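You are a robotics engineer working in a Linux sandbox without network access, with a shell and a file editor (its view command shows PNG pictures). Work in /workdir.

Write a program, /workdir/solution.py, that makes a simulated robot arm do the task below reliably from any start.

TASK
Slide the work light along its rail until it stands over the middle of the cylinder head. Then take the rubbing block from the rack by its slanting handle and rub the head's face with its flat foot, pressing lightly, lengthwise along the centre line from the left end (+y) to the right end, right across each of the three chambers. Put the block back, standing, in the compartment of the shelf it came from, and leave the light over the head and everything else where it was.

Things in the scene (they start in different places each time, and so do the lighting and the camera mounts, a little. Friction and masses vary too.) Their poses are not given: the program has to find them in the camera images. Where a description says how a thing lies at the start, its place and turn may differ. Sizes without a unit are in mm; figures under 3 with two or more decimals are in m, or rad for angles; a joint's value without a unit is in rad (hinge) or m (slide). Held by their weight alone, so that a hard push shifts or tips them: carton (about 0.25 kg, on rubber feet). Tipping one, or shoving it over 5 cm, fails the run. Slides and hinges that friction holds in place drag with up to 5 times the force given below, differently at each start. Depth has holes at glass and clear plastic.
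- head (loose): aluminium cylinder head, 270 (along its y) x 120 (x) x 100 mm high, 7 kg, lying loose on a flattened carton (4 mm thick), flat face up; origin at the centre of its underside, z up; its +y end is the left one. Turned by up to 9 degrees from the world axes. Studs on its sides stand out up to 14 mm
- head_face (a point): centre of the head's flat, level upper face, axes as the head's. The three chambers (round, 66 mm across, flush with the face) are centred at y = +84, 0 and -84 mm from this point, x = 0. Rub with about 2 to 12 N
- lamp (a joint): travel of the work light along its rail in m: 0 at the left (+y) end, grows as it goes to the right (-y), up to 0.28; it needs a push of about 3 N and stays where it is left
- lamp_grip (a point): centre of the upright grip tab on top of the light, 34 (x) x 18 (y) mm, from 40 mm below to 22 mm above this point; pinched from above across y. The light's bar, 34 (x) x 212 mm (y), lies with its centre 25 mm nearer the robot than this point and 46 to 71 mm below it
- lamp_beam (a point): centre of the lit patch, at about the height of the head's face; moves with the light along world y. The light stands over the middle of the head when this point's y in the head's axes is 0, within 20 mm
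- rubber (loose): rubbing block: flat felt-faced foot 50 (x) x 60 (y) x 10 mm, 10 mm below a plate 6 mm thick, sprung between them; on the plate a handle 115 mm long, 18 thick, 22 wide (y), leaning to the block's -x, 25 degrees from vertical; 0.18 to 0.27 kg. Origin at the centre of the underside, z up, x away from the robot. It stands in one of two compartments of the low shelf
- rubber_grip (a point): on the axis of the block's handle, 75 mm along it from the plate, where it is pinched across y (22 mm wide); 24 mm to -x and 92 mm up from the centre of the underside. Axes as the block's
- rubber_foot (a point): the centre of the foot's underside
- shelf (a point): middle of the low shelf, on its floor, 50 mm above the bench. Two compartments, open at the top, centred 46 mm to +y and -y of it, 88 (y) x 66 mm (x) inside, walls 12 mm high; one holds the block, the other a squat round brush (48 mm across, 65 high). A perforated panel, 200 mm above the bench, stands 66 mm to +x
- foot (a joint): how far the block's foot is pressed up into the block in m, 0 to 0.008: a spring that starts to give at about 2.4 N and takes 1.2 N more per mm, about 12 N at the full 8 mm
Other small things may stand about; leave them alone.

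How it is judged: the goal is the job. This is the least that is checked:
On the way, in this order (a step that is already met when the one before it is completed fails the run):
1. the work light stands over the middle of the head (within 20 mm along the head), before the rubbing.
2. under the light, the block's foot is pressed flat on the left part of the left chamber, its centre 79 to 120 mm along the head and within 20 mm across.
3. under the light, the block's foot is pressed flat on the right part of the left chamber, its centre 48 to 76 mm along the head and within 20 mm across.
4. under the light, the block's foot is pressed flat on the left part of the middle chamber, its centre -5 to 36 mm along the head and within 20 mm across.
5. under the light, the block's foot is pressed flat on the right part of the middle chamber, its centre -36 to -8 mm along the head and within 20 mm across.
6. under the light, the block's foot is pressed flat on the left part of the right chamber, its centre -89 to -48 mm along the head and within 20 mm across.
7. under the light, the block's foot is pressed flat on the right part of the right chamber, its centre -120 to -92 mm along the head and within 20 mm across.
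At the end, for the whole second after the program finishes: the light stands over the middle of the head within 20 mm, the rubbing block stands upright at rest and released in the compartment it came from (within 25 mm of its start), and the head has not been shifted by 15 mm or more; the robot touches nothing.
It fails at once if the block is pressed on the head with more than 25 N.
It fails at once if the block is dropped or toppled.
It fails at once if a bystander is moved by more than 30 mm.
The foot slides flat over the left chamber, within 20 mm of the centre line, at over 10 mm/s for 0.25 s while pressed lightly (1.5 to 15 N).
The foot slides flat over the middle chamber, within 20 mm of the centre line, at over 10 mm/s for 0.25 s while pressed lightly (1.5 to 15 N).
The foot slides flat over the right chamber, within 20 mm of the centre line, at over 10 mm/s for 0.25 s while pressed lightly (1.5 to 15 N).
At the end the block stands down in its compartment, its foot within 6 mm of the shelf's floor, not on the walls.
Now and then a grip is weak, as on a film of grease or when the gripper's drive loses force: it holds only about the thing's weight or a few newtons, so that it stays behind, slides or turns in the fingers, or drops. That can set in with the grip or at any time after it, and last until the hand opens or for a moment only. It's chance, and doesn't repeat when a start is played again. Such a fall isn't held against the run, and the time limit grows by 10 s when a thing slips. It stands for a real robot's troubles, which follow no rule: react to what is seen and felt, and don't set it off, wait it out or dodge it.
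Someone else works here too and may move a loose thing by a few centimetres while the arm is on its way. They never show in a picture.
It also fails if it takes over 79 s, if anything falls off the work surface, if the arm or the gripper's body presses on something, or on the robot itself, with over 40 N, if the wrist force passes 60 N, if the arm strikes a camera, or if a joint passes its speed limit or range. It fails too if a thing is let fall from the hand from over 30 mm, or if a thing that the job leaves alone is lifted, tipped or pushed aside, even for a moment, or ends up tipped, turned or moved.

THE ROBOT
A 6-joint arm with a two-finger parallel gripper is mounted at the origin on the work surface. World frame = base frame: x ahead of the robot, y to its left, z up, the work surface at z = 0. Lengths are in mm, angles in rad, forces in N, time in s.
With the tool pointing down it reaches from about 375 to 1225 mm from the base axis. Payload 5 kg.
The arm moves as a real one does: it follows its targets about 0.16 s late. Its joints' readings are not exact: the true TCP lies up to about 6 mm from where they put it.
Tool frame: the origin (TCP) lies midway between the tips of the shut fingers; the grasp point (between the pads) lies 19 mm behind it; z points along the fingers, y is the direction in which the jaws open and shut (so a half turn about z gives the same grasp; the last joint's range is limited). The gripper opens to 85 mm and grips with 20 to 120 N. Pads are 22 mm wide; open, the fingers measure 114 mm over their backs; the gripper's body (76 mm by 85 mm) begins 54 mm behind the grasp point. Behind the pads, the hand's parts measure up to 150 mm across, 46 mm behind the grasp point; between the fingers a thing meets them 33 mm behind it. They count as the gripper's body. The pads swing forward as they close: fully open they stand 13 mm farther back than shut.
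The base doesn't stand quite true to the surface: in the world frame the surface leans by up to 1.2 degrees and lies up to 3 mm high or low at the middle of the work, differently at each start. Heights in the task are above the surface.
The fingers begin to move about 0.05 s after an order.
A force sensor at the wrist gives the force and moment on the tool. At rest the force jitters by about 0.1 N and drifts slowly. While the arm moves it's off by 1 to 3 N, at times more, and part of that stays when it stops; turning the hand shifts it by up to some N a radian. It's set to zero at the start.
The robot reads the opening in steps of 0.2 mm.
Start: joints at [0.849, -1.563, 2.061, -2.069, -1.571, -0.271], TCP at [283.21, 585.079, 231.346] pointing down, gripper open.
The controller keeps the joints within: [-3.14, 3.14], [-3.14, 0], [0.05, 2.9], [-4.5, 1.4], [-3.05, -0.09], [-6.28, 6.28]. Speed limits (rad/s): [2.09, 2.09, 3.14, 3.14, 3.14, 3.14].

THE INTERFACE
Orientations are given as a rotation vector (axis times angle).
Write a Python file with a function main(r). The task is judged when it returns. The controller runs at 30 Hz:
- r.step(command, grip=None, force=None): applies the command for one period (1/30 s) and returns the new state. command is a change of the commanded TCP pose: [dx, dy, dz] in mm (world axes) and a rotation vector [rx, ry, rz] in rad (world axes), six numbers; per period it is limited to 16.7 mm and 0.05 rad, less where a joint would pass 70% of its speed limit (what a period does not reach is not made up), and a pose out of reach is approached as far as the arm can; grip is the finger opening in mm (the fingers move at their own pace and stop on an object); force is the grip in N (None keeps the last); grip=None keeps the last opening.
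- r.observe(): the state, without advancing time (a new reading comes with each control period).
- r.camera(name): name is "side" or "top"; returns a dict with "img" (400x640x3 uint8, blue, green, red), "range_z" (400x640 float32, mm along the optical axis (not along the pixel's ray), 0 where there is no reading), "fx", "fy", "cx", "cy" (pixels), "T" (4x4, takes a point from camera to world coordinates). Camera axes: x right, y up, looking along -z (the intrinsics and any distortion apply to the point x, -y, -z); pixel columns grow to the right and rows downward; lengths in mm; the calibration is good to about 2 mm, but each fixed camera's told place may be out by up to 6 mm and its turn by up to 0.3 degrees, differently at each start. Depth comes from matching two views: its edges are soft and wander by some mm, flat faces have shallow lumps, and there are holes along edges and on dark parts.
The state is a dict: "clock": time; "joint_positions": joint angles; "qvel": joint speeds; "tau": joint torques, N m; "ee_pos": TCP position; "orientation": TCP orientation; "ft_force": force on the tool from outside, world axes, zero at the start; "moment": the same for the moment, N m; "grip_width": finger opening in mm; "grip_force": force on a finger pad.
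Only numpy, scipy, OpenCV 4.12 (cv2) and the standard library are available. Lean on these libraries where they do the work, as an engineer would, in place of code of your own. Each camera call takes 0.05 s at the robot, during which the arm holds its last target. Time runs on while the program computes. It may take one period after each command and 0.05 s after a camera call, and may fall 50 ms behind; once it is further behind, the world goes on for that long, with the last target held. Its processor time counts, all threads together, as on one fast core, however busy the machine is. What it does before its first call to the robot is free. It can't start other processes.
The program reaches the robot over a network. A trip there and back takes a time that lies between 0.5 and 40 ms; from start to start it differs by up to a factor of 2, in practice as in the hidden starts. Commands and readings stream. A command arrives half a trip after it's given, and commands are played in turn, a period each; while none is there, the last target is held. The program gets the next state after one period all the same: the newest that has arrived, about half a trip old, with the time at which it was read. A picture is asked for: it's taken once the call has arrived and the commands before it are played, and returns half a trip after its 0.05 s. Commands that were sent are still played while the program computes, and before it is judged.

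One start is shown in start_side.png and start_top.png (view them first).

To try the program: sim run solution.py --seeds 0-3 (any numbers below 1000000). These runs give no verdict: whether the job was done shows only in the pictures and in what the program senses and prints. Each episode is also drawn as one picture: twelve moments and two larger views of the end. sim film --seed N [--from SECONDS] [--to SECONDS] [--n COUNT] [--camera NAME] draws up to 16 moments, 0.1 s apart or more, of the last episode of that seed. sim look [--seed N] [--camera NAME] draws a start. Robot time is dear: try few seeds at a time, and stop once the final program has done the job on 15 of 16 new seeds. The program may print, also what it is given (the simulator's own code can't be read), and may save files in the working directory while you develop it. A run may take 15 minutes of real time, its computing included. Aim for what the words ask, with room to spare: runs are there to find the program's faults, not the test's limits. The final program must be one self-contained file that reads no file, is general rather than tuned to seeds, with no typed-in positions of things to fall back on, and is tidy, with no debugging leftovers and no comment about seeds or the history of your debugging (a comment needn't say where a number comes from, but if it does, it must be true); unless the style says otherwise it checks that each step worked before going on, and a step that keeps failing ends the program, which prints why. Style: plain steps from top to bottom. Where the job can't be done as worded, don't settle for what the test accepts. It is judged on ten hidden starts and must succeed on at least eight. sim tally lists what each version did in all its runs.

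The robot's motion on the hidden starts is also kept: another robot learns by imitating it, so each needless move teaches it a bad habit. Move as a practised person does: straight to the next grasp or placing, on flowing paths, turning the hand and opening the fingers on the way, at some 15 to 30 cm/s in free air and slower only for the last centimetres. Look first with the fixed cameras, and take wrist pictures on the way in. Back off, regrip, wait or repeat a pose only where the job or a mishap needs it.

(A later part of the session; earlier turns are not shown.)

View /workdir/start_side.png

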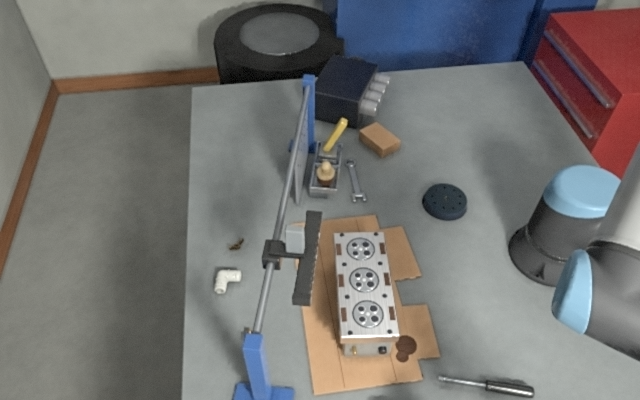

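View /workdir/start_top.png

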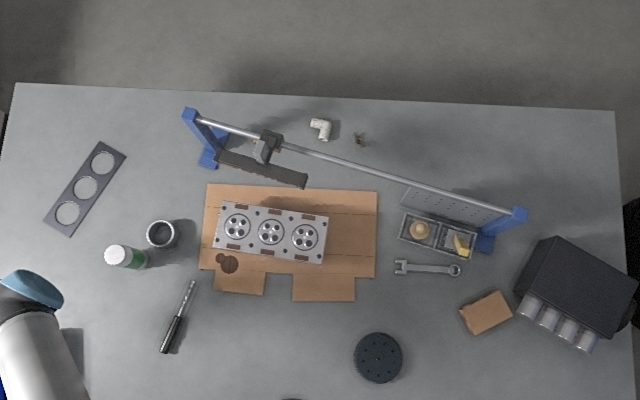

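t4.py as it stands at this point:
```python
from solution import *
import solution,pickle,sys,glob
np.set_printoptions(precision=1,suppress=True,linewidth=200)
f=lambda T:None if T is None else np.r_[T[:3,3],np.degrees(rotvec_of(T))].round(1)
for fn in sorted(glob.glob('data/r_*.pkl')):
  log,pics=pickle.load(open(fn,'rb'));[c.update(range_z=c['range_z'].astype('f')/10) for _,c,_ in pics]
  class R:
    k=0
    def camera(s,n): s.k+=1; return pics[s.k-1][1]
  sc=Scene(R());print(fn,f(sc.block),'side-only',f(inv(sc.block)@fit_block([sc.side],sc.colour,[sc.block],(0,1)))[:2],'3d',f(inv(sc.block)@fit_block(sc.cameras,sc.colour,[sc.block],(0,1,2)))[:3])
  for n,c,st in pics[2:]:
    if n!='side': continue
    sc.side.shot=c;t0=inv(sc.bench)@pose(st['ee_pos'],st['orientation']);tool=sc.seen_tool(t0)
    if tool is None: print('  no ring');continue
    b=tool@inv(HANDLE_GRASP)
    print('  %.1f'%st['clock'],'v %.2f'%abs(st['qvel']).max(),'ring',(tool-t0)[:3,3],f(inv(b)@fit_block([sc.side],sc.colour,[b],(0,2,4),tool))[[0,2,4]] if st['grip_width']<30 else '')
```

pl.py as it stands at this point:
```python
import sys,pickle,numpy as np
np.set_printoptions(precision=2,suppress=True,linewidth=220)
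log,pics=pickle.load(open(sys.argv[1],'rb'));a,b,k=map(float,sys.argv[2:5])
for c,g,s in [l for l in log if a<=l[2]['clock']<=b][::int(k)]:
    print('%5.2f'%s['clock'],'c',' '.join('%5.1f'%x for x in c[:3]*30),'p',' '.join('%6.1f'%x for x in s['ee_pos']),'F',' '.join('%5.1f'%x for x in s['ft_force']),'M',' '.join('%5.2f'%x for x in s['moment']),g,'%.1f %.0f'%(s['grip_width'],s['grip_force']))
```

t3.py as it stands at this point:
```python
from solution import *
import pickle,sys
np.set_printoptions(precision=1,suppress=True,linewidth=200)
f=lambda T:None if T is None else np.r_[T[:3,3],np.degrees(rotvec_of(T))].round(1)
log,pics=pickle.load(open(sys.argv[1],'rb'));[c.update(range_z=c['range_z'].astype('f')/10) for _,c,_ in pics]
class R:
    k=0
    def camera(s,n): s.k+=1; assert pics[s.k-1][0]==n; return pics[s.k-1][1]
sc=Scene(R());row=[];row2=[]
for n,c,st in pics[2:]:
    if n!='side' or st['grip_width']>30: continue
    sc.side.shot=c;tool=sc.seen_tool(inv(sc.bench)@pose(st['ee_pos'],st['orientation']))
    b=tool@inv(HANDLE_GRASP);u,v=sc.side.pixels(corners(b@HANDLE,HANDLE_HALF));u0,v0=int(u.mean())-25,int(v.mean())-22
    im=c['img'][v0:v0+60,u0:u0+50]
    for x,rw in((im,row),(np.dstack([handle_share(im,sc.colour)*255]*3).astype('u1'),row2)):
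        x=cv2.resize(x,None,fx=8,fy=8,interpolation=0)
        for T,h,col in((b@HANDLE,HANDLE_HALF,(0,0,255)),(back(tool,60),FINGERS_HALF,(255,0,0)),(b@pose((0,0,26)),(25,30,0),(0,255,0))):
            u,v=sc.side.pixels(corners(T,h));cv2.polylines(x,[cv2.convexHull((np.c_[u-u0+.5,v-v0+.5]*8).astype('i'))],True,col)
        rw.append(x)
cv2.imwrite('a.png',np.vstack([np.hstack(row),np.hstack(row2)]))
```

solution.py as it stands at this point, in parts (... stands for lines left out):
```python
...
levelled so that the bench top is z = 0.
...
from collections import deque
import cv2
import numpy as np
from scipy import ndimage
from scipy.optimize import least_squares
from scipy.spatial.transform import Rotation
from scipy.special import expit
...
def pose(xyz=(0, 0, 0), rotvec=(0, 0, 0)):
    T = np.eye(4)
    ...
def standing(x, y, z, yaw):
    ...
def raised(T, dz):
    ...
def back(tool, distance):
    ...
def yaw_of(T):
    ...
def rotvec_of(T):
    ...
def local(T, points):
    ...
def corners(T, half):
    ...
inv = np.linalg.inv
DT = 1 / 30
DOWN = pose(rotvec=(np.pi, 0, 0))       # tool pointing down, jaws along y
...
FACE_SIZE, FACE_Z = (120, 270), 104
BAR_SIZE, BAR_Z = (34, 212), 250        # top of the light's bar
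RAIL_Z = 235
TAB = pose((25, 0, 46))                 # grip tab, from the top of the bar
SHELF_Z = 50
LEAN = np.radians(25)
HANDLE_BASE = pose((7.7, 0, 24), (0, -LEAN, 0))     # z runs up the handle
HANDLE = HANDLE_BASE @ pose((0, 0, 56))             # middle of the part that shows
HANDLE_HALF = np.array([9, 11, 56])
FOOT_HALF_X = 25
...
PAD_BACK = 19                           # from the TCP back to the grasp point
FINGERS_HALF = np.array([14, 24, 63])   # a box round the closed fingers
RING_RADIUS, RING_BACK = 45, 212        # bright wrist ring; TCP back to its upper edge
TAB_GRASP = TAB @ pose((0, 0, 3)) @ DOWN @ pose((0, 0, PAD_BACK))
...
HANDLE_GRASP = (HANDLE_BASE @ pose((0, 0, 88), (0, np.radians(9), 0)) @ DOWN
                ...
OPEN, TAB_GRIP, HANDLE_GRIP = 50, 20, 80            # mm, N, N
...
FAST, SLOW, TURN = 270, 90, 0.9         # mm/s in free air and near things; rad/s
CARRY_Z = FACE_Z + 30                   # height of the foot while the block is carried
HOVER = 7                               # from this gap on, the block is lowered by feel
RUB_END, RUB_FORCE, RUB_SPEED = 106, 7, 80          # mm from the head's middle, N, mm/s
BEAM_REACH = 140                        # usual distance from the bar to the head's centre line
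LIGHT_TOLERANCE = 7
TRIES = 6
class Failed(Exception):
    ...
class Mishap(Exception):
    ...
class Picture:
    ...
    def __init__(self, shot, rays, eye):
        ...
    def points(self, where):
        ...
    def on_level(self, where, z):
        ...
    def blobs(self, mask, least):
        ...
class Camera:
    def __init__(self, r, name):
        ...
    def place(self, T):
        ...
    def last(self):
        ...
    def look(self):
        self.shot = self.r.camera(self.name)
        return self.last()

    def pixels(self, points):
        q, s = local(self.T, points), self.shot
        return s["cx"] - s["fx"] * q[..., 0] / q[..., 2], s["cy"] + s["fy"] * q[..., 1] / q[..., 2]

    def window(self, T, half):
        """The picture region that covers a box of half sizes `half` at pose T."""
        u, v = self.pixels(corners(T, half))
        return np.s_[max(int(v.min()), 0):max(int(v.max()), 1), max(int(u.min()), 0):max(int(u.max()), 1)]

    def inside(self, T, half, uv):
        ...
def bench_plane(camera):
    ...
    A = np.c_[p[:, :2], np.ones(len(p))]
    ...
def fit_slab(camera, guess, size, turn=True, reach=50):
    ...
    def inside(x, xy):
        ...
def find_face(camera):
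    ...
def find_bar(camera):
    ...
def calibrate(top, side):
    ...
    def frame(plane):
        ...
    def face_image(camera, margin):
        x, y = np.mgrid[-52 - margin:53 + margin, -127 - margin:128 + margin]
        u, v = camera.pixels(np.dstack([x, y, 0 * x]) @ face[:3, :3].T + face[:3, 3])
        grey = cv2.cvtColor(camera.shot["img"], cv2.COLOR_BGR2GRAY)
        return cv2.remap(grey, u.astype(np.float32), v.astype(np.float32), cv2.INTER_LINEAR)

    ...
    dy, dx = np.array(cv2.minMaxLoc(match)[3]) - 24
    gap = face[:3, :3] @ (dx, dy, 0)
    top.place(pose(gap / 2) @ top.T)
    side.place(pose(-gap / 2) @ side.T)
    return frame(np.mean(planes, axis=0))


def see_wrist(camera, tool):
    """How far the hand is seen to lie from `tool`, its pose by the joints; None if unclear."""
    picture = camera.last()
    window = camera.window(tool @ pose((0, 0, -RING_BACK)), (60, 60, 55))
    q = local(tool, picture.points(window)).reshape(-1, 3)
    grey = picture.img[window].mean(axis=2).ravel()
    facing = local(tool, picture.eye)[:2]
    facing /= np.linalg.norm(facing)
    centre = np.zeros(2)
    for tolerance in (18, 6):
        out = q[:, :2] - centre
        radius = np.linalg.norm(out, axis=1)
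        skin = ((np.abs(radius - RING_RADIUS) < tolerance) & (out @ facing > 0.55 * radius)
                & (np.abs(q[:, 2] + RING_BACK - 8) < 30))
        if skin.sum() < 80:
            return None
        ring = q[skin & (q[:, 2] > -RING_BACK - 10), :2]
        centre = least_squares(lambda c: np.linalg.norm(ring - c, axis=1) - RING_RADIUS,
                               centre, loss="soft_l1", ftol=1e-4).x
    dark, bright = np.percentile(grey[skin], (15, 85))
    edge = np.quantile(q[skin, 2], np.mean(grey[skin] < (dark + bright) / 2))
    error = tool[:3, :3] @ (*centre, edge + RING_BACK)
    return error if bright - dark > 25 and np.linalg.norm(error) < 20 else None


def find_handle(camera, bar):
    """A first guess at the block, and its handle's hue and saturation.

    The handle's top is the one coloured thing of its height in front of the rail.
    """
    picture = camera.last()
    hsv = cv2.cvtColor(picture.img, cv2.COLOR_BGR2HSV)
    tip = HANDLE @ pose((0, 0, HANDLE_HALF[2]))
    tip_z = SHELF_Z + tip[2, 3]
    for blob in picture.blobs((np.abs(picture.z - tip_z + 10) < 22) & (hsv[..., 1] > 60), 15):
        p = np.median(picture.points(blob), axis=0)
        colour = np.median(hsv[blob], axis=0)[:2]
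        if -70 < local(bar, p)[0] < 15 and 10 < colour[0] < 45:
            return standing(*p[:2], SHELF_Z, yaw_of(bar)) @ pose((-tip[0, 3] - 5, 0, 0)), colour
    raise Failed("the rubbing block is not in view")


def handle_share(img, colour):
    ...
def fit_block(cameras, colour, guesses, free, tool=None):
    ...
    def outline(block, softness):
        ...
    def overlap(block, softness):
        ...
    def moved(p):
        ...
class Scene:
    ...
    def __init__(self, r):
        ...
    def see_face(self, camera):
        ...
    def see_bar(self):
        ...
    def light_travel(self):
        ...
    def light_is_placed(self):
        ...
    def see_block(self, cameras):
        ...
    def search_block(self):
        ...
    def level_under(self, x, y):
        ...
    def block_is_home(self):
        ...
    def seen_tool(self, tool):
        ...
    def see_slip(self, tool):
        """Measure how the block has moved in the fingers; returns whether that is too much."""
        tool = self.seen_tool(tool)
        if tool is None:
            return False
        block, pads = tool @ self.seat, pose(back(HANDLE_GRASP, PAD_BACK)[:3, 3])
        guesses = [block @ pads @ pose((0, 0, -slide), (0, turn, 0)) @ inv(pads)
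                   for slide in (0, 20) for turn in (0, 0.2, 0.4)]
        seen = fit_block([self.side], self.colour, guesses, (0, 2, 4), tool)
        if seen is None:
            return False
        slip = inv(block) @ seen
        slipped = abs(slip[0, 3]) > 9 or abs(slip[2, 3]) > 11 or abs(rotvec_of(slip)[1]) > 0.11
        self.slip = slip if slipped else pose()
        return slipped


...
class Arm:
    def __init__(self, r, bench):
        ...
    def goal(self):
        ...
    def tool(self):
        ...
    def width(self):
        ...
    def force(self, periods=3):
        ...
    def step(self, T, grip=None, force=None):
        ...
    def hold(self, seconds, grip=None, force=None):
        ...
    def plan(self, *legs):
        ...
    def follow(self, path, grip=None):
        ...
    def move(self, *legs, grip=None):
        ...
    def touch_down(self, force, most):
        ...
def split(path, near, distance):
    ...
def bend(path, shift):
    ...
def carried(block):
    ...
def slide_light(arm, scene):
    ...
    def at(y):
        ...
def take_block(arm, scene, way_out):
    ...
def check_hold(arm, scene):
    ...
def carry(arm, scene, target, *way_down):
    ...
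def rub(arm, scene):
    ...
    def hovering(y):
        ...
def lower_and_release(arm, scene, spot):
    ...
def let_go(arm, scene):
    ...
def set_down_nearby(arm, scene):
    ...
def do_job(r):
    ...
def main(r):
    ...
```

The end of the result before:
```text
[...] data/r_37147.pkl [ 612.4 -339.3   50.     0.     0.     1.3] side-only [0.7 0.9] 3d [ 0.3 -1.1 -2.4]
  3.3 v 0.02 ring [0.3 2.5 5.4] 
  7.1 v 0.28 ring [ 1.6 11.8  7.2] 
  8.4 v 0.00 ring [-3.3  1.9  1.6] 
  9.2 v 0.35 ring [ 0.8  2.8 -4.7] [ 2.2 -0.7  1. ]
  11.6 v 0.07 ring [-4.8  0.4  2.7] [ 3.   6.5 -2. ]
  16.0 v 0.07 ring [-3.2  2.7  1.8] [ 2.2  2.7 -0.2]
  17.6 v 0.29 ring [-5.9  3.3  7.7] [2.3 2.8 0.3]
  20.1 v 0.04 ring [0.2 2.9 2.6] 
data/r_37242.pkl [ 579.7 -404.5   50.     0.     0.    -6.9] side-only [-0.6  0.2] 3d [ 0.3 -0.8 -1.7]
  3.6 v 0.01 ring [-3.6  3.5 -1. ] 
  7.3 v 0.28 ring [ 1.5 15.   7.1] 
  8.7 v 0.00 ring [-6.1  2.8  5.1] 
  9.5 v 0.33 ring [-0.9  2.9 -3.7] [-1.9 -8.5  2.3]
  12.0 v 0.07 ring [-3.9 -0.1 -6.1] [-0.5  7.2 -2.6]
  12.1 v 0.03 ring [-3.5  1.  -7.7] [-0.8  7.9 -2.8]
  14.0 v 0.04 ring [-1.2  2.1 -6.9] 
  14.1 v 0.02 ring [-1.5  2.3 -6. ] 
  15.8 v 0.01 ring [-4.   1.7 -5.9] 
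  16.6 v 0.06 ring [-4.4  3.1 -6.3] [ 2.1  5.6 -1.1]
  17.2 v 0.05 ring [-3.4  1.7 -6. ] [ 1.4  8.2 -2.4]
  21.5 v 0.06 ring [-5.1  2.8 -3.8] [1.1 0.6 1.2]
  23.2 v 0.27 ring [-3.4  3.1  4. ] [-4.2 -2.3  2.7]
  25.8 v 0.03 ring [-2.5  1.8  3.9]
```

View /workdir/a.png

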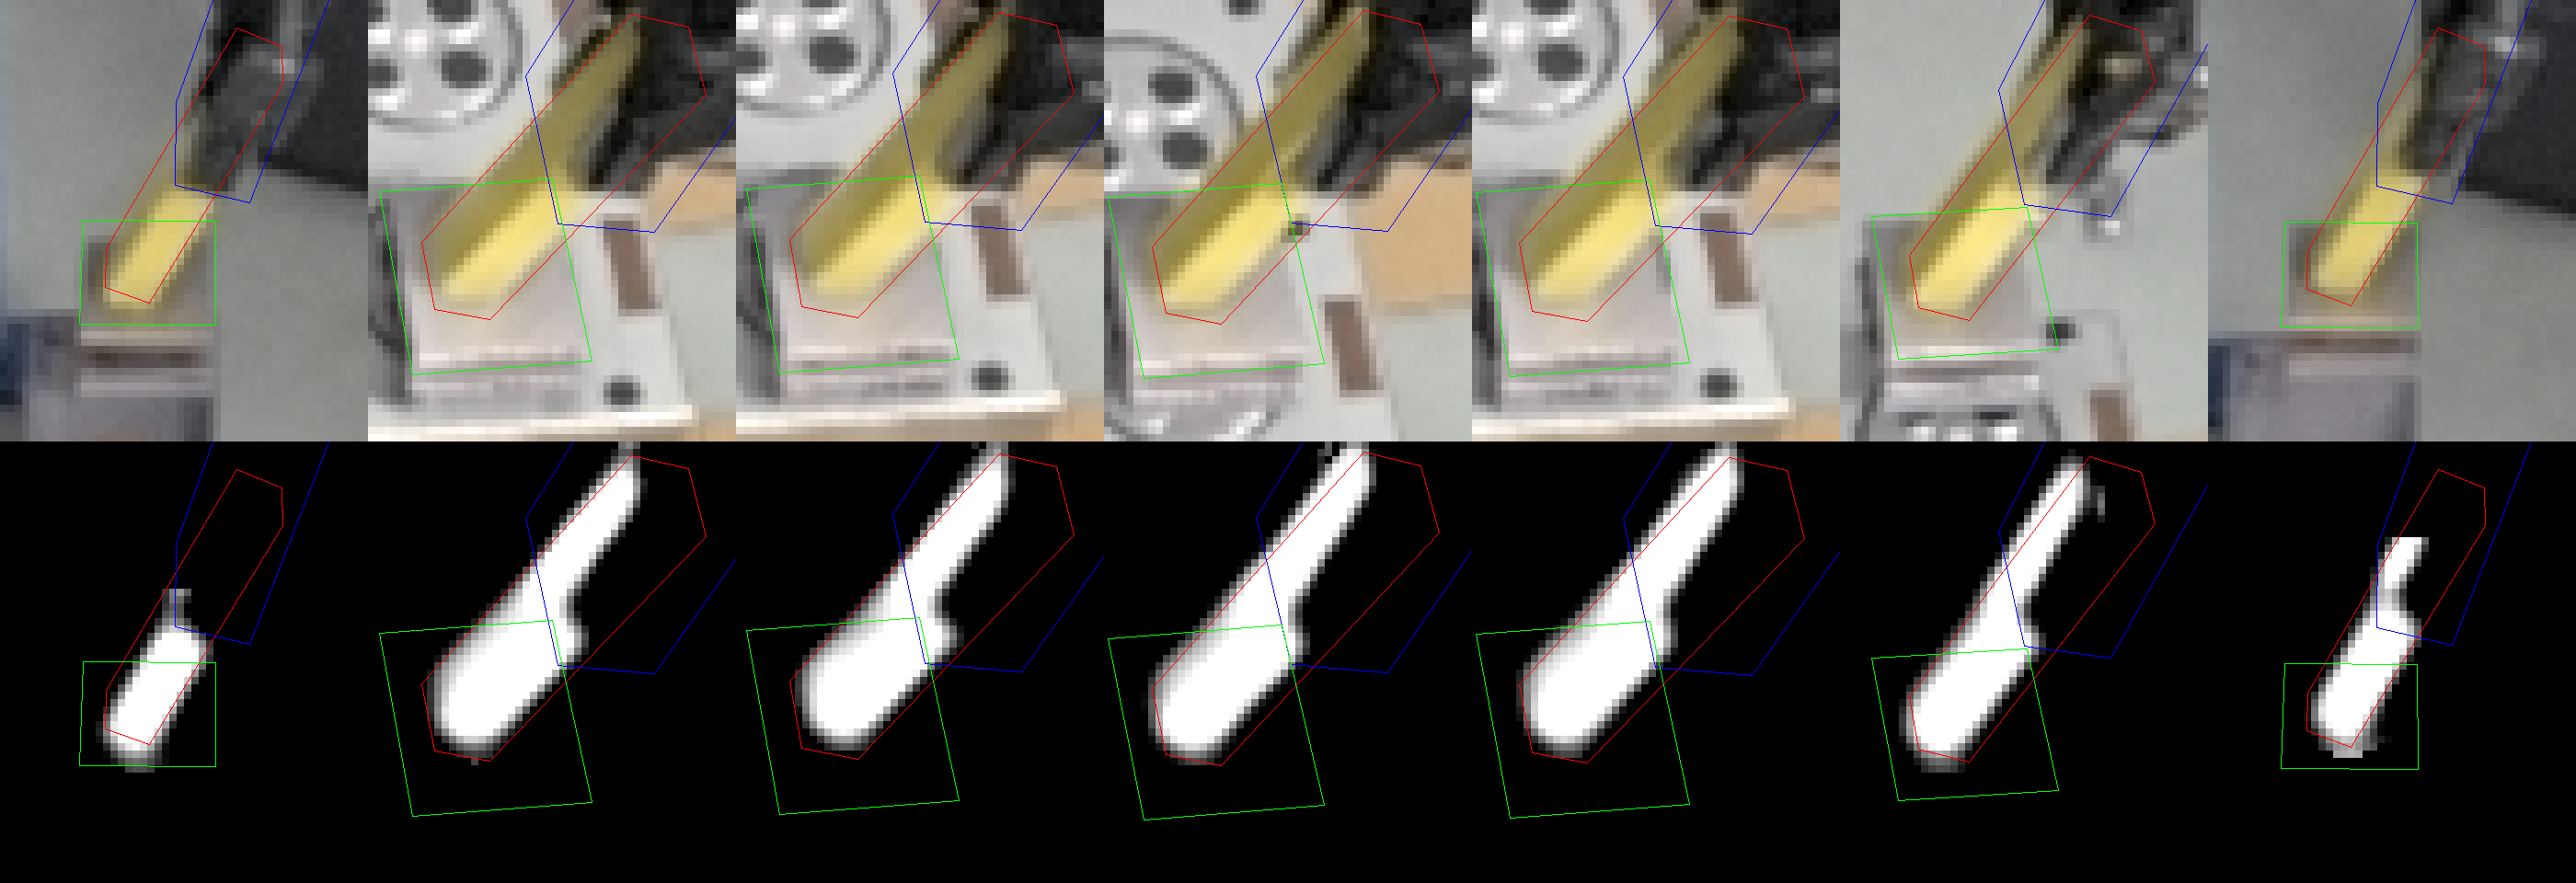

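```bash
cd /workdir; python3 - <<'E'
s=open('solution.py').read()
a=s.index("def see_wrist");b=s.index("def find_handle")
s=s[:a]+'''def see_wrist(camera, tool):
    """How far the hand is seen to lie from `tool`, its pose by the joints; None if unclear.

    The wrist ring's depth gives the hand's axis, its bright upper edge the place along it.
    """
    picture = camera.last()
    q = local(tool, picture.points(camera.window(back(tool, RING_BACK), (60, 60, 55)))).reshape(-1, 3)
    ring = q[np.abs(q[:, 2] + RING_BACK - 12) < 24, :2]
    facing = local(tool, picture.eye)[:2]
    facing /= np.linalg.norm(facing)
    centre = np.zeros(2)
    for tolerance in (18, 6):
        radius = np.linalg.norm(ring - centre, axis=1)
        skin = ring[(np.abs(radius - RING_RADIUS) < tolerance) & ((ring - centre) @ facing > 0.55 * radius)]
        if len(skin) < 60:
            return None
        centre = least_squares(lambda c: np.linalg.norm(skin - c, axis=1) - RING_RADIUS,
                               centre, loss="soft_l1", ftol=1e-4).x

    along = np.arange(-24, 24, 0.5)
    angle, z = np.meshgrid(np.arctan2(facing[1], facing[0]) + np.linspace(-0.7, 0.7, 21), along - RING_BACK)
    surface = np.dstack([centre[0] + RING_RADIUS * np.cos(angle), centre[1] + RING_RADIUS * np.sin(angle), z])
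    profile = np.log(camera.grey_at(tool, surface) + 10.0).mean(axis=1)
    rise = ndimage.gaussian_filter1d(profile, 4, order=1)
    error = tool[:3, :3] @ (*centre, along[rise.argmax()])
    return error if rise.max() > 0.01 and np.linalg.norm(error) < 22 else None


'''+s[b:]
def rep(a,b):
    global s
    assert s.count(a)==1,a
    s=s.replace(a,b)
rep('''        u, v = camera.pixels(np.dstack([x, y, 0 * x]) @ face[:3, :3].T + face[:3, 3])
        grey = cv2.cvtColor(camera.shot["img"], cv2.COLOR_BGR2GRAY)
        return cv2.remap(grey, u.astype(np.float32), v.astype(np.float32), cv2.INTER_LINEAR)
''','''        return camera.grey_at(face, np.dstack([x, y, 0 * x]))
''')
rep('''    def window(self''','''    def grey_at(self, T, grid):
        """The picture's brightness at a grid of points given in the axes of pose T."""
        u, v = self.pixels(grid @ T[:3, :3].T + T[:3, 3])
        grey = cv2.cvtColor(self.shot["img"], cv2.COLOR_BGR2GRAY)
        return cv2.remap(grey, u.astype(np.float32), v.astype(np.float32), cv2.INTER_LINEAR,
                         borderMode=cv2.BORDER_REPLICATE)

    def window(self''')
rep("= 45, 212 ","= 46, 210 ")
rep("abs(slip[2, 3]) > 11","slip[2, 3] < -11")
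open('solution.py','w').write(s)
E
python3 t4.py | awk '/^data/{printf "\n%s\n",$1;next}{print}'
```

```text

data/r_30110.pkl
  3.3 v 0.02 ring [-2.1  1.6  8.5] 
  7.3 v 0.30 ring [-0.7  8.7 11.2] 
  8.7 v 0.00 ring [-3.3 -1.1  6.8] 
  9.5 v 0.34 ring [ 1.8 -1.3  0. ] [-4.  -7.6  3.5]
  11.7 v 0.07 ring [-6.8 -1.9  8. ] [ 0.2 -1.4 -0.5]
  16.0 v 0.06 ring [-3.9 -1.8  5.7] [-2.7 -5.3  2.4]
  17.4 v 0.29 ring [-8.6 -0.3 13.2] [ 0.5 -4.9  2.2]
  20.0 v 0.04 ring [-4.1  0.2  6.1] 

data/r_31315.pkl
  3.4 v 0.02 ring [-2.  -0.5  8. ] 
  6.7 v 0.33 ring [ 1.6  8.4 11.7] 
  8.1 v 0.00 ring [-5.3  0.8  7.8] 
  8.9 v 0.37 ring [-0.1 -1.3 -3.1] [-0.2 -5.8  2.9]
  11.4 v 0.06 ring [-6.7 -2.5 10.7] [ 2.  -2.6 -1.1]
  15.7 v 0.06 ring [-5.8 -0.8  6.2] [ 1.7 -3.7  0.1]
  17.5 v 0.32 ring [-6.2 -2.  15.4] [-2.6 -9.4  4. ]
  20.0 v 0.04 ring [-1.8 -0.8  6.8] 

data/r_31885.pkl
  3.5 v 0.02 ring [-0.5  4.1  9.5] 
  6.9 v 0.36 ring [ 3.6 13.5 13.3] 
  8.3 v 0.00 ring [-1.7  3.6  8.2] 
  9.1 v 0.39 ring [ 2.3  2.1 -1. ] [ -1.6 -11.9   4.2]
  11.3 v 0.08 ring [-4.5 -0.8  9.7] [ -0.5 -11.8   0.1]
  15.7 v 0.06 ring [-1.3  2.2  8.9] [ -2.6 -13.7   2.5]
  17.2 v 0.35 ring [-7.4  4.8 13.8] [  1.4 -10.7   2.8]
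  19.8 v 0.04 ring [-2.   6.1  8. ] 

data/r_32696.pkl
  3.2 v 0.01 ring [-0.9  0.1  8. ] 
  7.4 v 0.32 ring [-1.6  7.9 10.4] 
  8.7 v 0.00 ring [-4.3 -0.4  6.1] 
  9.5 v 0.35 ring [-3.   0.4 -2.4] [ 3.9 -7.7  3.4]
  11.8 v 0.08 ring [-6.8 -2.9  7.6] [ 3.8 -6.1  0.2]
  16.1 v 0.07 ring [-4.5 -2.3  5. ] [  1.8 -10.2   2.4]
  17.6 v 0.28 ring [-10.3   0.1  12.7] [ 2.9 -6.6  3.3]
  20.2 v 0.04 ring [-3.3 -3.6  3.2] 

data/r_34474.pkl
  3.5 v 0.02 ring [5.2 3.3 5.5] 
  7.7 v 0.30 ring [ 6.9 13.2  9.5] 
  9.0 v 0.00 ring [2.2 5.7 5.5] 
  9.8 v 0.36 ring [ 5.8  3.8 -3.2] [ 2.2 -3.9  2.6]
  12.1 v 0.06 ring [-3.8  2.2  5.6] [ 6.   1.  -0.2]
  16.5 v 0.06 ring [2.8 2.5 4.3] [ 0.6 -4.2  1.7]
  18.0 v 0.31 ring [-1.1  7.2 12.8] [ 2.1 -2.1  2.4]
  20.6 v 0.04 ring [2.  5.2 3.9] 

data/r_35765.pkl
  3.3 v 0.01 ring [-1.  -3.3 11. ] 
  7.4 v 0.33 ring [-0.1  7.7 16. ] 
  8.7 v 0.00 ring [-5.  -5.7  9. ] 
  9.5 v 0.35 ring [-2.5 -6.2  0.4] [ 2.7 -7.9  1.8]
  11.6 v 0.06 ring [-6.3 -6.4 11.6] [ 5.8 -3.5 -2.2]
  15.9 v 0.06 ring [-4.8 -6.1  8.4] [ 2.6 -8.3  0.5]
  17.2 v 0.30 ring [-12.2  -7.2  13.7] [ 5.5 -8.1  1.4]
  19.8 v 0.04 ring [-5.6 -4.   8.3] 

data/r_37147.pkl
  3.3 v 0.02 ring [0.1 1.4 7. ] 
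  7.1 v 0.28 ring [ 0.6 10.7  9.5] 
  8.4 v 0.00 ring [-4.4  0.9  3.9] 
  9.2 v 0.35 ring [-0.1  1.7 -2.6] [ 3.  -3.7  1.2]
  11.6 v 0.07 ring [-6.7 -0.4  7. ] [ 4.6  0.8 -1.7]
  16.0 v 0.07 ring [-4.7  1.8  4.8] [ 3.4 -1.5  0. ]
  17.6 v 0.29 ring [-7.4  2.2 11.4] [ 3.4 -1.9  0.9]
  20.1 v 0.04 ring [-0.8  1.7  5. ] 

data/r_37242.pkl
  3.6 v 0.01 ring [-3.7  2.4  8.5] 
  7.3 v 0.28 ring [-0.5 14.2 13.4] 
  8.7 v 0.00 ring [-7.2  1.8  7.8] 
  9.5 v 0.33 ring [-2.3  1.9 -0.2] [ -1.5 -12.8   3.4]
  12.0 v 0.07 ring [-8.4 -0.8  7. ] [ 2.4 -7.1 -0.2]
  12.1 v 0.03 ring [-8.1  0.3  6. ] [ 2.4 -7.2 -0.7]
  14.0 v 0.04 ring [-5.6  1.3  6.2] 
  14.1 v 0.02 ring [-5.9  1.5  7.1] 
  15.8 v 0.01 ring [-8.1  1.   6. ] 
  16.6 v 0.06 ring [-8.2  2.4  4.4] [ 5.1 -6.2 -0.3]
  17.2 v 0.05 ring [-8.   0.9  7.6] [ 4.8 -6.6 -0.5]
  21.5 v 0.06 ring [-8.3  1.9  5.4] [ 3.6 -9.6  2.1]
  23.2 v 0.27 ring [-7.5  2.5 17.5] [ -1.3 -16.8   4.4]
  25.8 v 0.03 ring [-4.   0.9  7.7]
```

```bash
cd /workdir; sed -i 's/= 46, 210 /= 46, 218 /; s/RING_BACK - 12) < 24/RING_BACK - 20) < 24/' solution.py
cat > fault.py <<'E'

# emulated weak grip: (seconds after the first firm grip on the handle, duration, opening, hide the force drop)
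_F={33448:(0.0,9,22.0,True),33845:(1.25,9,24,False),32329:(1.9,0.14,22.3,True),31470:(5.0,9,22.0,True)}
_S={}
def _fault(s,g,f):
    key=int(abs(s.pics[0][1]['T'][0,3])*100)
    if key not in _F or not s.log or _S.get('over'): return g,f
    t0,dur,w,hide=_F[key];st=s.log[-1][2];t=st['clock']
    if 't' not in _S and st['grip_force']>64: _S['t']=t
    if 't' in _S and t>=_S['t']+t0:
        if g is not None and g>30 : _S['over']=1;_S['hide']=0;return g,f
        if t>_S['t']+t0+dur: _S['over']=1;_S['hide']=t+0.3;return 0,f
        if 'said' not in _S: _S['said']=1;print('FAULT at',t,st['ee_pos'])
        _S['hide']=1e9 if hide else 0
        return w,f
    return g,f
_st=_Rec.step
def _st2(s,c,grip=None,force=None):
    st=_st(s,c,grip,force)
    return dict(st,grip_force=78.) if st['clock']<_S.get('hide',0) else st
_Rec.step=_st2
E
cat solution.py rec.py fault.py > dev.py; sim run dev.py --seeds 0-3
```

```text
seed 0: ran (20.49 s, 0.06 s of it while the program computed)
  peaks (forces smoothed over 0.04 s; joint_speed as a share of its limit): {'wrist_N': 9.97, 'joint_speed': 0.29}
  printed:
      0.0 block 2 [ 591.8 -274.7   50.     0.     0.    -4.3]
      0.0    light off by -107.4 face [489.8   2.8  -8.7] bar [611.3  97.9  -4.3]
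      6.8 block 1 [ 593.  -273.3   50.     0.     0.    -4.3]
      8.4    light off by -0.0 face [489.8   2.8  -8.7] bar [603.2  -9.1  -4.3]
    FAULT at 8.3667 [ 567.  -273.9  136.1]
      9.0 inhand 1 [-2.6 -2.1  1.6]
     11.0 inhand 1 [-2.6  1.  -1.3]
     15.3 inhand 1 [-3.7 -2.6  1.2]
     16.6 inhand 1 [-3.4 -4.4  2. ]
     19.0 block 2 [ 592.4 -270.5   50.     0.     0.    -4.3]
    done
    data/r_33448.pkl
seed 1: ran (27.67 s, 0.11 s of it while the program computed)
  peaks (forces smoothed over 0.04 s; joint_speed as a share of its limit): {'wrist_N': 8.56, 'joint_speed': 0.35}
  printed:
      0.0    slab side 120 [422.2  -4.5  -8.4] [421.9   0.8  -7.7]
      0.0 block 2 [ 612.4 -233.9   50.     0.     0.    -0.4]
      0.0    light off by -202.7 face [422.2  -4.5  -8.4] bar [607.7 180.9  -0.4]
      7.1 block 1 [ 613.9 -233.8   50.     0.     0.    -0.4]
      8.6    light off by -0.0 face [422.2  -4.5  -8.4] bar [606.2 -21.8  -0.4]
      9.3 inhand 1 [-7.6 22.6 -1.8]
    FAULT at 9.875 [ 539.  -177.2  218.3]
    mishap: the grip has gone weak
     10.0 inhand 1 [-1.7 -7.7  0.7]
     13.2    slab side 120 [422.2  -4.5  -8.4] [421.8   0.5  -7.9]
     13.2 block 2 [ 521.8 -116.6    2.     0.     0.    -3.2]
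     13.2    light off by -0.0 face [422.2  -4.5  -8.4] bar [606.2 -21.8  -0.4]
     13.9 block 1 [ 521.2 -118.5    2.     0.     0.    -3.2]
     15.5    light off by -0.0 face [422.2  -4.5  -8.4] bar [606.2 -21.8  -0.4]
     16.4 inhand 1 [ 0.3  2.8 -1. ]
     17.8 inhand 1 [-2.1  2.8 -2.1]
     17.8    slab side 120 [422.2  -4.5  -8.4] [420.4   0.7  -8.4]
     22.3 inhand 1 [-2.7  1.2 -0.1]
     23.6 inhand 1 [-0.8  8.2 -2.5]
     26.2    slab side 120 [422.2  -4.5  -8.4] [421.9   1.7  -8.8]
     26.2 block 2 [ 612.2 -232.5   50.     0.     0.    -0.4]
    done
    data/r_33845.pkl
seed 2: ran (26.39 s, 0.11 s of it while the program computed)
  peaks (forces smoothed over 0.04 s; joint_speed as a share of its limit): {'wrist_N': 30.91, 'joint_speed': 0.28}
  printed:
      0.0    slab side 120 [476.8 -20.1   4.3] [475.9 -13.8   3.7]
      0.0 block 2 [ 566.  -396.1   50.     0.     0.    -9. ]
      0.0    light off by -88.6 face [476.8 -20.1   4.3] bar [631.8  57.5  -9. ]
      3.5    slab side 120 [476.8 -20.1   4.3] [476.7 -14.3   3.7]
      7.3 block 1 [ 566.7 -394.7   50.     0.     0.    -9. ]
      8.8    light off by -0.0 face [476.8 -20.1   4.3] bar [618. -30.  -9.]
      9.5 inhand 1 [ 3.5 -4.2  1.9]
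    FAULT at 10.7417 [ 471.9 -151.7  217.7]
    mishap: the hand met something on its way
     12.1 inhand 1 [-13.5 -33.1  14. ]
     13.4    slab side 120 [476.8 -20.1   4.3] [476.1 -12.3   4.1]
     13.4 block 2 [457.2  71.6 104.    0.    0.    6.9]
     13.4    light off by -0.0 face [476.8 -20.1   4.3] bar [618. -30.  -9.]
     13.4 block 1 [457.1  71.3 104.    0.    0.    6.9]
     15.1    slab top 34 [618. -30.  -9.] [620.5 -23.3  -9. ]
     15.4    light off by -0.0 face [476.8 -20.1   4.3] bar [618. -30.  -9.]
     16.0 inhand 1 [-0.5 -0.3 -0.5]
     16.6 inhand 1 [-0.1 -0.1 -1.5]
     16.6    slab side 120 [476.8 -20.1   4.3] [476.7 -13.    3.7]
     20.9 inhand 1 [-1.9 -3.3  0.6]
     22.4 inhand 1 [-2.6 -6.4  1.9]
     24.9    slab side 120 [476.8 -20.1   4.3] [476.6 -13.8   4. ]
     24.9 block 2 [ 567.4 -391.8   50.     0.     0.    -9. ]
    done
    data/r_32329.pkl
seed 3: ran (21.29 s, 0.12 s of it while the program computed)
  peaks (forces smoothed over 0.04 s; joint_speed as a share of its limit): {'wrist_N': 10.43, 'joint_speed': 0.31}
  printed:
      0.0 block 2 [ 618.9 -310.1   50.     0.     0.     0. ]
      0.0    light off by -121.3 face [445.6  39.6   0.5] bar [616.4 161.9   0. ]
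      7.0 block 1 [ 619.1 -306.7   50.     0.     0.     0. ]
      8.5    light off by 0.0 face [445.6  39.6   0.5] bar [616.5  40.5   0. ]
      9.2 inhand 1 [-2.9 -2.9  2.2]
     11.5 inhand 1 [ 2.   2.8 -1.8]
    FAULT at 13.525 [420.3  56.9 185.3]
     15.7 inhand 1 [ 0.3 -1.   0.1]
     17.3 inhand 1 [-1.7 -4.1  2.4]
     19.8 block 2 [ 619.1 -305.3   50.     0.     0.     0. ]
    done
    data/r_31470.pkl
seed 0 drawn, picture: /workdir/pics/film_29_0.png
seed 1 drawn, picture: /workdir/pics/film_29_1.png
seed 2 drawn, picture: /workdir/pics/film_29_2.png
seed 3 drawn, picture: /workdir/pics/film_29_3.png
4 run
```

```bash
cd /workdir; sim film --seed 1 --from 9 --to 16.5 --n 16; sim film --seed 2 --from 10.6 --to 13.6 --n 16; python3 pl.py data/r_32329.pkl 10.5 12.6 2; python3 pl.py data/r_33845.pkl 9.8 11 2;python3 pl.py data/r_33448.pkl 8.3 9.3 3; python3 t3.py data/r_33845.pkl
```

View /workdir/a.png

```text
picture: /workdir/pics/part_0_1.png
picture: /workdir/pics/part_1_2.png
10.51 c -43.3 266.5   3.7 p  481.9 -213.9  216.9 F  -0.6  -0.4  -2.1 M -0.02  0.79 -0.00 None 21.1 78
10.57 c -43.3 266.5   3.7 p  479.1 -196.2  217.1 F  -0.7  -0.2  -3.0 M -0.02  0.80 -0.01 None 21.1 78
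10.64 c -43.3 266.5   3.7 p  476.2 -178.4  217.4 F  -0.4  -0.4  -3.2 M -0.02  0.80  0.01 None 21.1 78
10.71 c -43.3 266.5   3.7 p  473.3 -160.6  217.6 F  -0.1   0.4  -2.5 M -0.03  0.80 -0.00 None 21.1 78
10.78 c -43.3 266.5   3.7 p  470.4 -142.9  217.8 F  -0.5  -0.4  -2.5 M -0.03  0.81  0.01 22.3 21.1 78
10.84 c -43.3 266.5   3.7 p  467.6 -125.1  218.1 F  -0.7  -2.2  -2.3 M -0.35  0.59 -0.11 22.3 22.1 9
10.91 c -43.3 266.5   3.7 p  464.7 -107.3  218.3 F  -1.0  -1.1  -0.3 M -0.06  0.62 -0.01 0 22.3 0
10.97 c -43.3 266.5   3.7 p  461.8  -89.6  218.5 F  -2.4   1.3  -3.7 M  0.18  1.60  0.09 None 21.1 80
11.04 c -43.3 266.5   3.7 p  459.0  -71.8  218.8 F  -0.9  -0.4  -1.9 M -0.07  0.85 -0.00 None 21.1 79
11.11 c -43.1 265.8   3.3 p  456.1  -54.1  219.0 F  -2.3  -0.2  -1.9 M -0.08  0.79  0.00 None 21.1 79
11.18 c -40.1 254.2  -2.8 p  453.2  -36.3  219.2 F  -1.1  -0.3  -2.5 M -0.08  0.78  0.00 None 21.1 79
11.24 c -31.9 222.0 -19.8 p  450.4  -18.6  219.4 F  -1.0  -1.0  -1.9 M -0.06  0.76  0.01 None 21.1 79
11.31 c -21.1 179.4 -42.4 p  447.6   -1.4  219.4 F  -1.4  -0.5  -1.9 M -0.02  0.78  0.02 None 21.1 79
11.38 c -12.8 146.9 -59.6 p  445.2   14.5  218.7 F  -1.0  -1.0  -2.2 M  0.04  0.78  0.04 None 21.1 79
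11.44 c  -9.7 134.4 -65.6 p  443.2   28.4  216.9 F  -0.7  -0.0  -1.9 M  0.02  0.80  0.04 None 21.1 79
11.51 c  -8.8 122.9 -60.7 p  441.7   40.2  214.0 F  -1.0   0.3  -2.1 M -0.01  0.78  0.02 None 21.1 79
11.57 c  -6.5  91.3 -45.1 p  440.7   50.4  210.4 F  -0.2  -1.1   2.0 M -0.27  0.18 -0.06 None 21.1 79
11.64 c  -3.4  48.0 -23.7 p  440.3   59.2  207.0 F  -1.1  -1.7   5.6 M -0.56 -0.12 -0.16 None 21.1 80
11.71 c  -1.0  14.1  -6.9 p  439.9   66.6  204.0 F  -1.0  -1.9   9.6 M -0.70 -0.50 -0.21 None 21.1 80
11.78 c  -0.1   0.9  -0.5 p  440.0   71.6  202.1 F  -2.7  -4.3  24.3 M -1.31 -1.49 -0.42 None 21.1 82
11.84 c   0.4  -5.0   2.5 p  440.5   74.4  201.8 F  -2.8  -5.5  28.9 M -1.54 -1.96 -0.51 None 21.1 83
11.91 c   2.1 -28.7  14.2 p  440.8   75.7  201.7 F  -2.9  -5.7  30.8 M -1.64 -2.16 -0.54 None 21.1 83
11.97 c   5.0 -69.9  34.5 p  440.8   76.1  201.7 F  -2.3  -5.1  29.9 M -1.36 -2.22 -0.46 None 21.1 83
12.04 c   7.8 -109.6  54.2 p  440.7   75.4  201.9 F   0.1   1.6  22.4 M  0.96 -2.43  0.19 None 21.1 82
12.19 c   0.0  -0.0  -0.0 p  440.1   67.1  204.4 F  -0.4   0.4   9.2 M  0.59 -0.52  0.17 50 21.1 80
12.26 c   0.0  -0.0  -0.0 p  440.1   63.8  205.8 F  -0.2  -1.9   0.9 M -0.22  0.47 -0.05 50 23.4 0
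12.32 c   0.0  -0.0  -0.0 p  439.7   62.3  205.8 F  -0.8  -0.9  -0.0 M -0.12  0.59 -0.01 50 33.1 0
12.39 c   0.0  -0.0  -0.0 p  439.6   61.7  205.9 F  -0.8  -0.7   0.2 M -0.10  0.58 -0.00 50 43.0 0
12.46 c   0.0  -0.0  -0.0 p  439.6   61.5  206.0 F  -0.4  -0.7  -0.0 M -0.09  0.56 -0.01 50 49.9 0
12.53 c  -3.0  -0.4  10.1 p  439.6   61.4  206.0 F  -0.6  -0.8   0.1 M -0.09  0.56 -0.01 None 50.0 0
12.59 c -14.7  -1.9  50.1 p  439.6   61.3  206.1 F  -0.8  -0.8  -0.2 M -0.09  0.56 -0.01 None 50.0 0
 9.81 c -126.9 238.3   2.7 p  547.3 -192.5  217.8 F  -2.1  -1.1  -1.4 M -0.04  0.74 -0.03 None 21.1 78
 9.88 c -126.9 238.3   2.7 p  539.0 -177.2  218.3 F  -2.6  -0.4  -1.9 M -0.01  0.75 -0.01 None 21.1 78
 9.94 c -126.9 238.3   2.7 p  530.6 -161.4  218.6 F  -3.0  -0.2  -3.1 M -0.00  0.75 -0.03 24 21.1 78
10.09 c  -1.6   0.3   0.0 p  512.3 -127.1  219.2 F  -3.5   2.5  -0.4 M  0.35  0.71  0.06 24 23.9 0
10.16 c -19.7   3.6   0.4 p  507.7 -118.5  219.2 F  -4.0   1.3   0.1 M  0.24  0.65  0.03 24 23.9 0
10.22 c -60.8  11.0   1.1 p  505.4 -114.6  219.2 F  -3.1   0.5  -0.3 M  0.12  0.55  0.01 24 23.9 0
10.29 c -108.3  19.6   2.0 p  503.7 -113.0  219.3 F  -2.0  -0.2  -0.2 M  0.04  0.48 -0.02 24 23.9 0
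10.36 c -139.4  25.2   2.6 p  500.9 -112.0  219.3 F  -1.9  -0.2  -0.2 M  0.02  0.42 -0.01 24 23.9 0
10.43 c -147.5  26.7   2.8 p  495.9 -110.9  219.4 F  -2.2  -0.1  -0.0 M  0.00  0.41 -0.02 24 23.9 0
10.49 c -147.6  26.7   2.8 p  488.6 -109.6  219.5 F  -2.0  -0.4  -0.6 M  0.00  0.45 -0.02 24 23.9 0
10.56 c -147.6  26.7   2.8 p  480.0 -108.0  219.8 F  -2.8  -0.7  -1.0 M  0.02  0.49 -0.02 24 23.9 0
10.62 c -147.6  26.7   2.8 p  470.6 -106.3  220.0 F  -2.1  -0.4  -1.2 M  0.03  0.52 -0.02 24 23.9 0
10.69 c -147.6  26.7   2.8 p  461.0 -104.6  220.2 F  -3.1  -0.6  -0.4 M  0.04  0.52 -0.02 24 23.9 0
10.76 c -144.7  26.2   1.0 p  451.2 -102.8  220.4 F  -3.5   0.5  -1.0 M  0.04  0.53 -0.01 24 23.9 0
10.82 c -124.1  22.4 -12.2 p  441.4 -101.0  220.6 F  -3.7   1.0  -0.1 M  0.05  0.53 -0.02 24 23.9 0
10.89 c -82.0  14.8 -38.9 p  431.7  -99.3  220.7 F  -3.5   0.4  -0.4 M  0.05  0.56 -0.02 24 23.9 0
10.96 c -36.2   6.4 -68.1 p  422.9  -97.7  220.3 F  -3.5   0.6   1.1 M  0.06  0.58 -0.02 24 23.9 0
 8.30 c  -0.0   0.0   0.0 p  567.0 -273.8  136.0 F   2.2  -4.4   1.7 M -0.44  0.58 -0.15 None 30.4 0
 8.40 c   0.0  -0.0   1.3 p  567.1 -273.9  136.1 F   2.7  -2.7   2.9 M -0.09  0.27 -0.01 22.0 21.2 77
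 8.50 c   0.1  -0.4  31.3 p  567.1 -273.9  136.1 F   3.1  -2.4   2.5 M -0.11  0.25 -0.01 22.0 22.1 24
 8.60 c   0.2  -1.2  88.7 p  567.0 -273.8  136.7 F   2.7  -2.9  -1.6 M -0.06  0.71 -0.05 22.0 22.1 24
 8.70 c  -6.8  -1.1 122.8 p  566.8 -273.6  140.1 F   2.7  -3.0  -1.9 M -0.08  0.71 -0.06 22.0 22.1 24
 8.80 c -37.3   0.9 141.8 p  566.7 -273.8  148.2 F   3.2  -2.6  -2.0 M -0.07  0.67 -0.05 22.0 22.1 24
 8.90 c -67.9   3.0 159.5 p  565.5 -273.9  159.8 F   3.1  -3.3  -1.9 M -0.09  0.62 -0.06 22.0 22.1 24
 9.00 c -74.2  12.7 157.9 p  561.9 -273.9  173.7 F   3.0  -3.3  -1.0 M -0.08  0.61 -0.05 22.0 22.1 24
 9.18 c -67.3  95.4 107.4 p  553.0 -273.4  196.8 F   3.1  -3.2  -1.0 M -0.14  0.59 -0.07 22.0 22.1 24
 9.28 c -57.2 215.5  33.8 p  548.1 -270.6  206.0 F   3.1  -4.0  -0.8 M -0.28  0.63 -0.10 22.0 22.1 24
```

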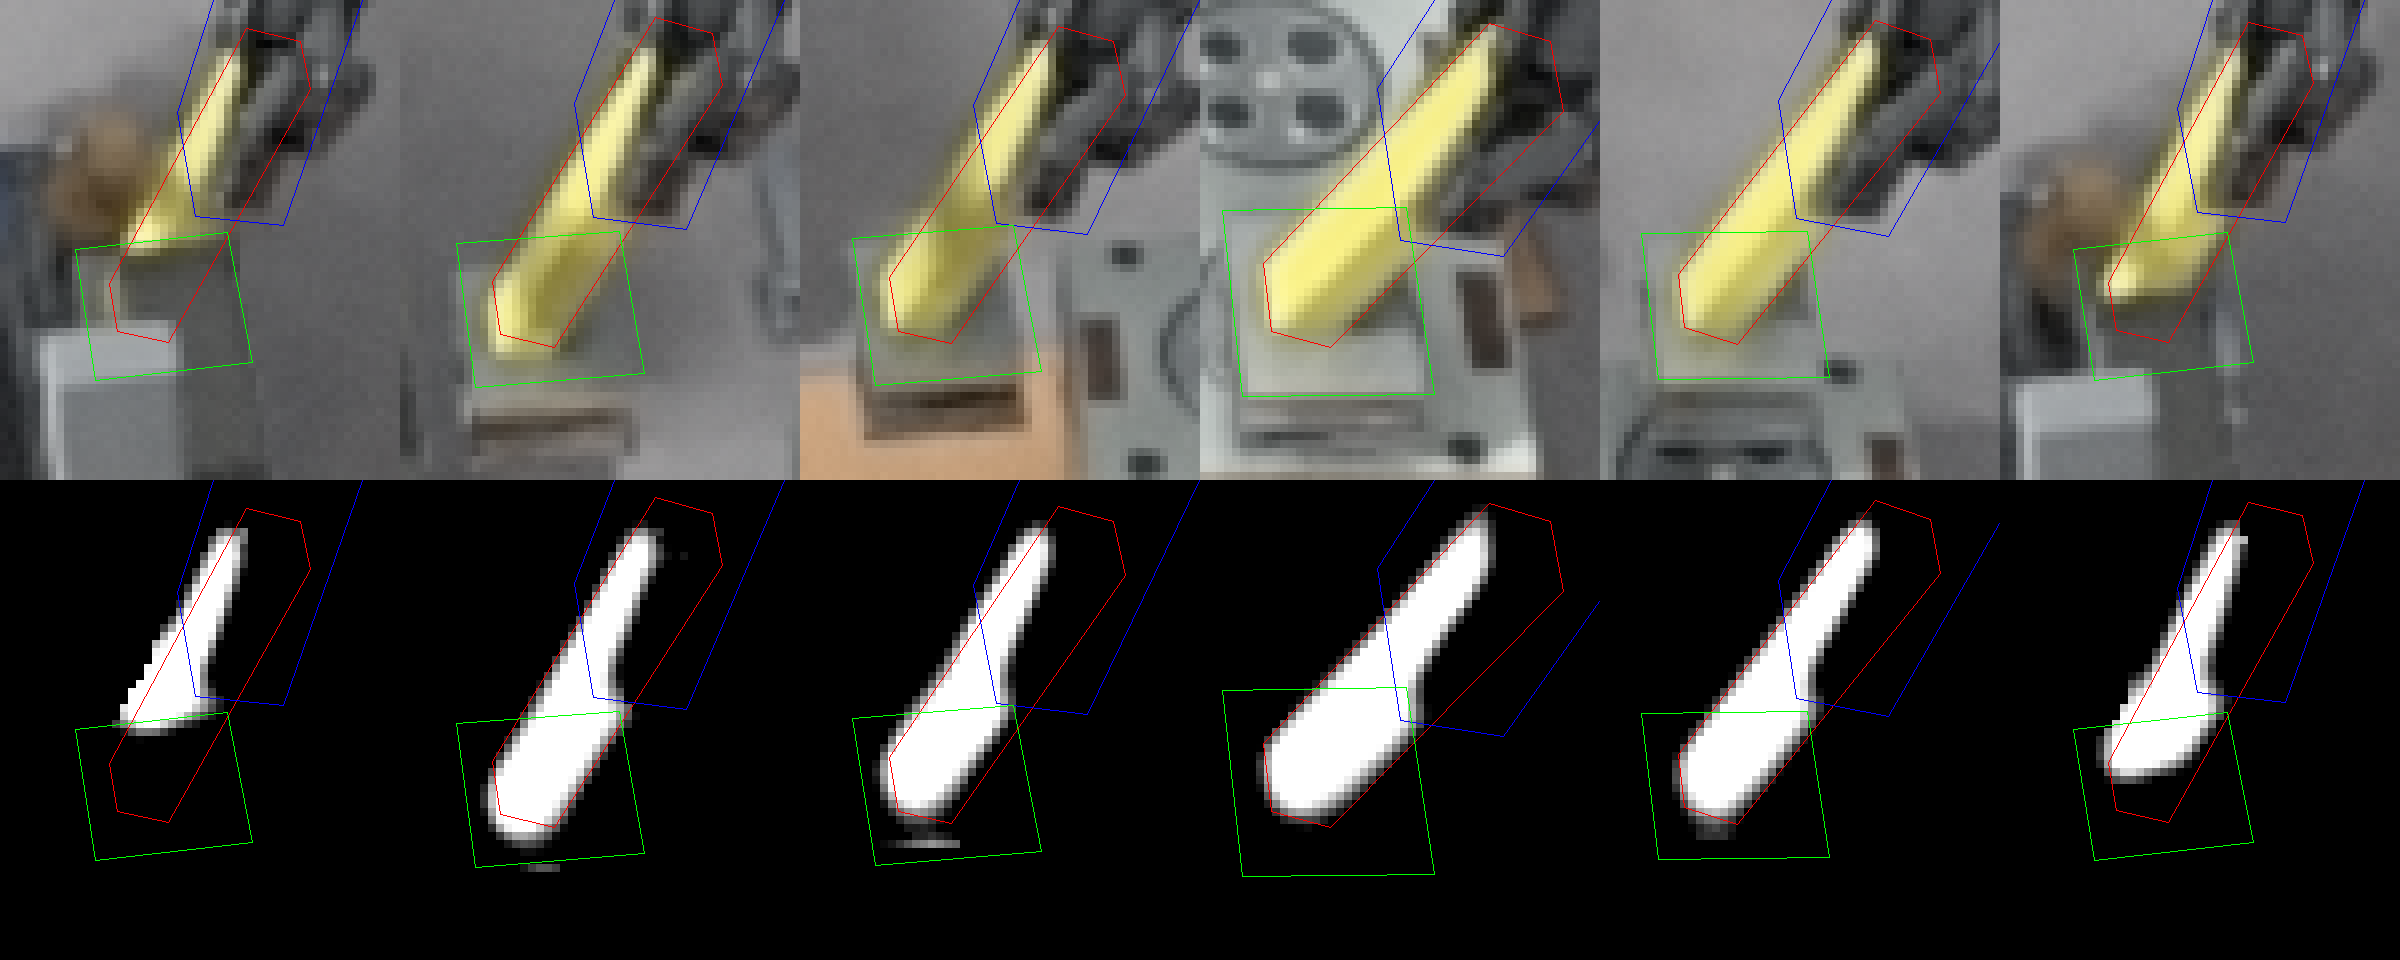

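View /workdir/pics/part_0_1.png

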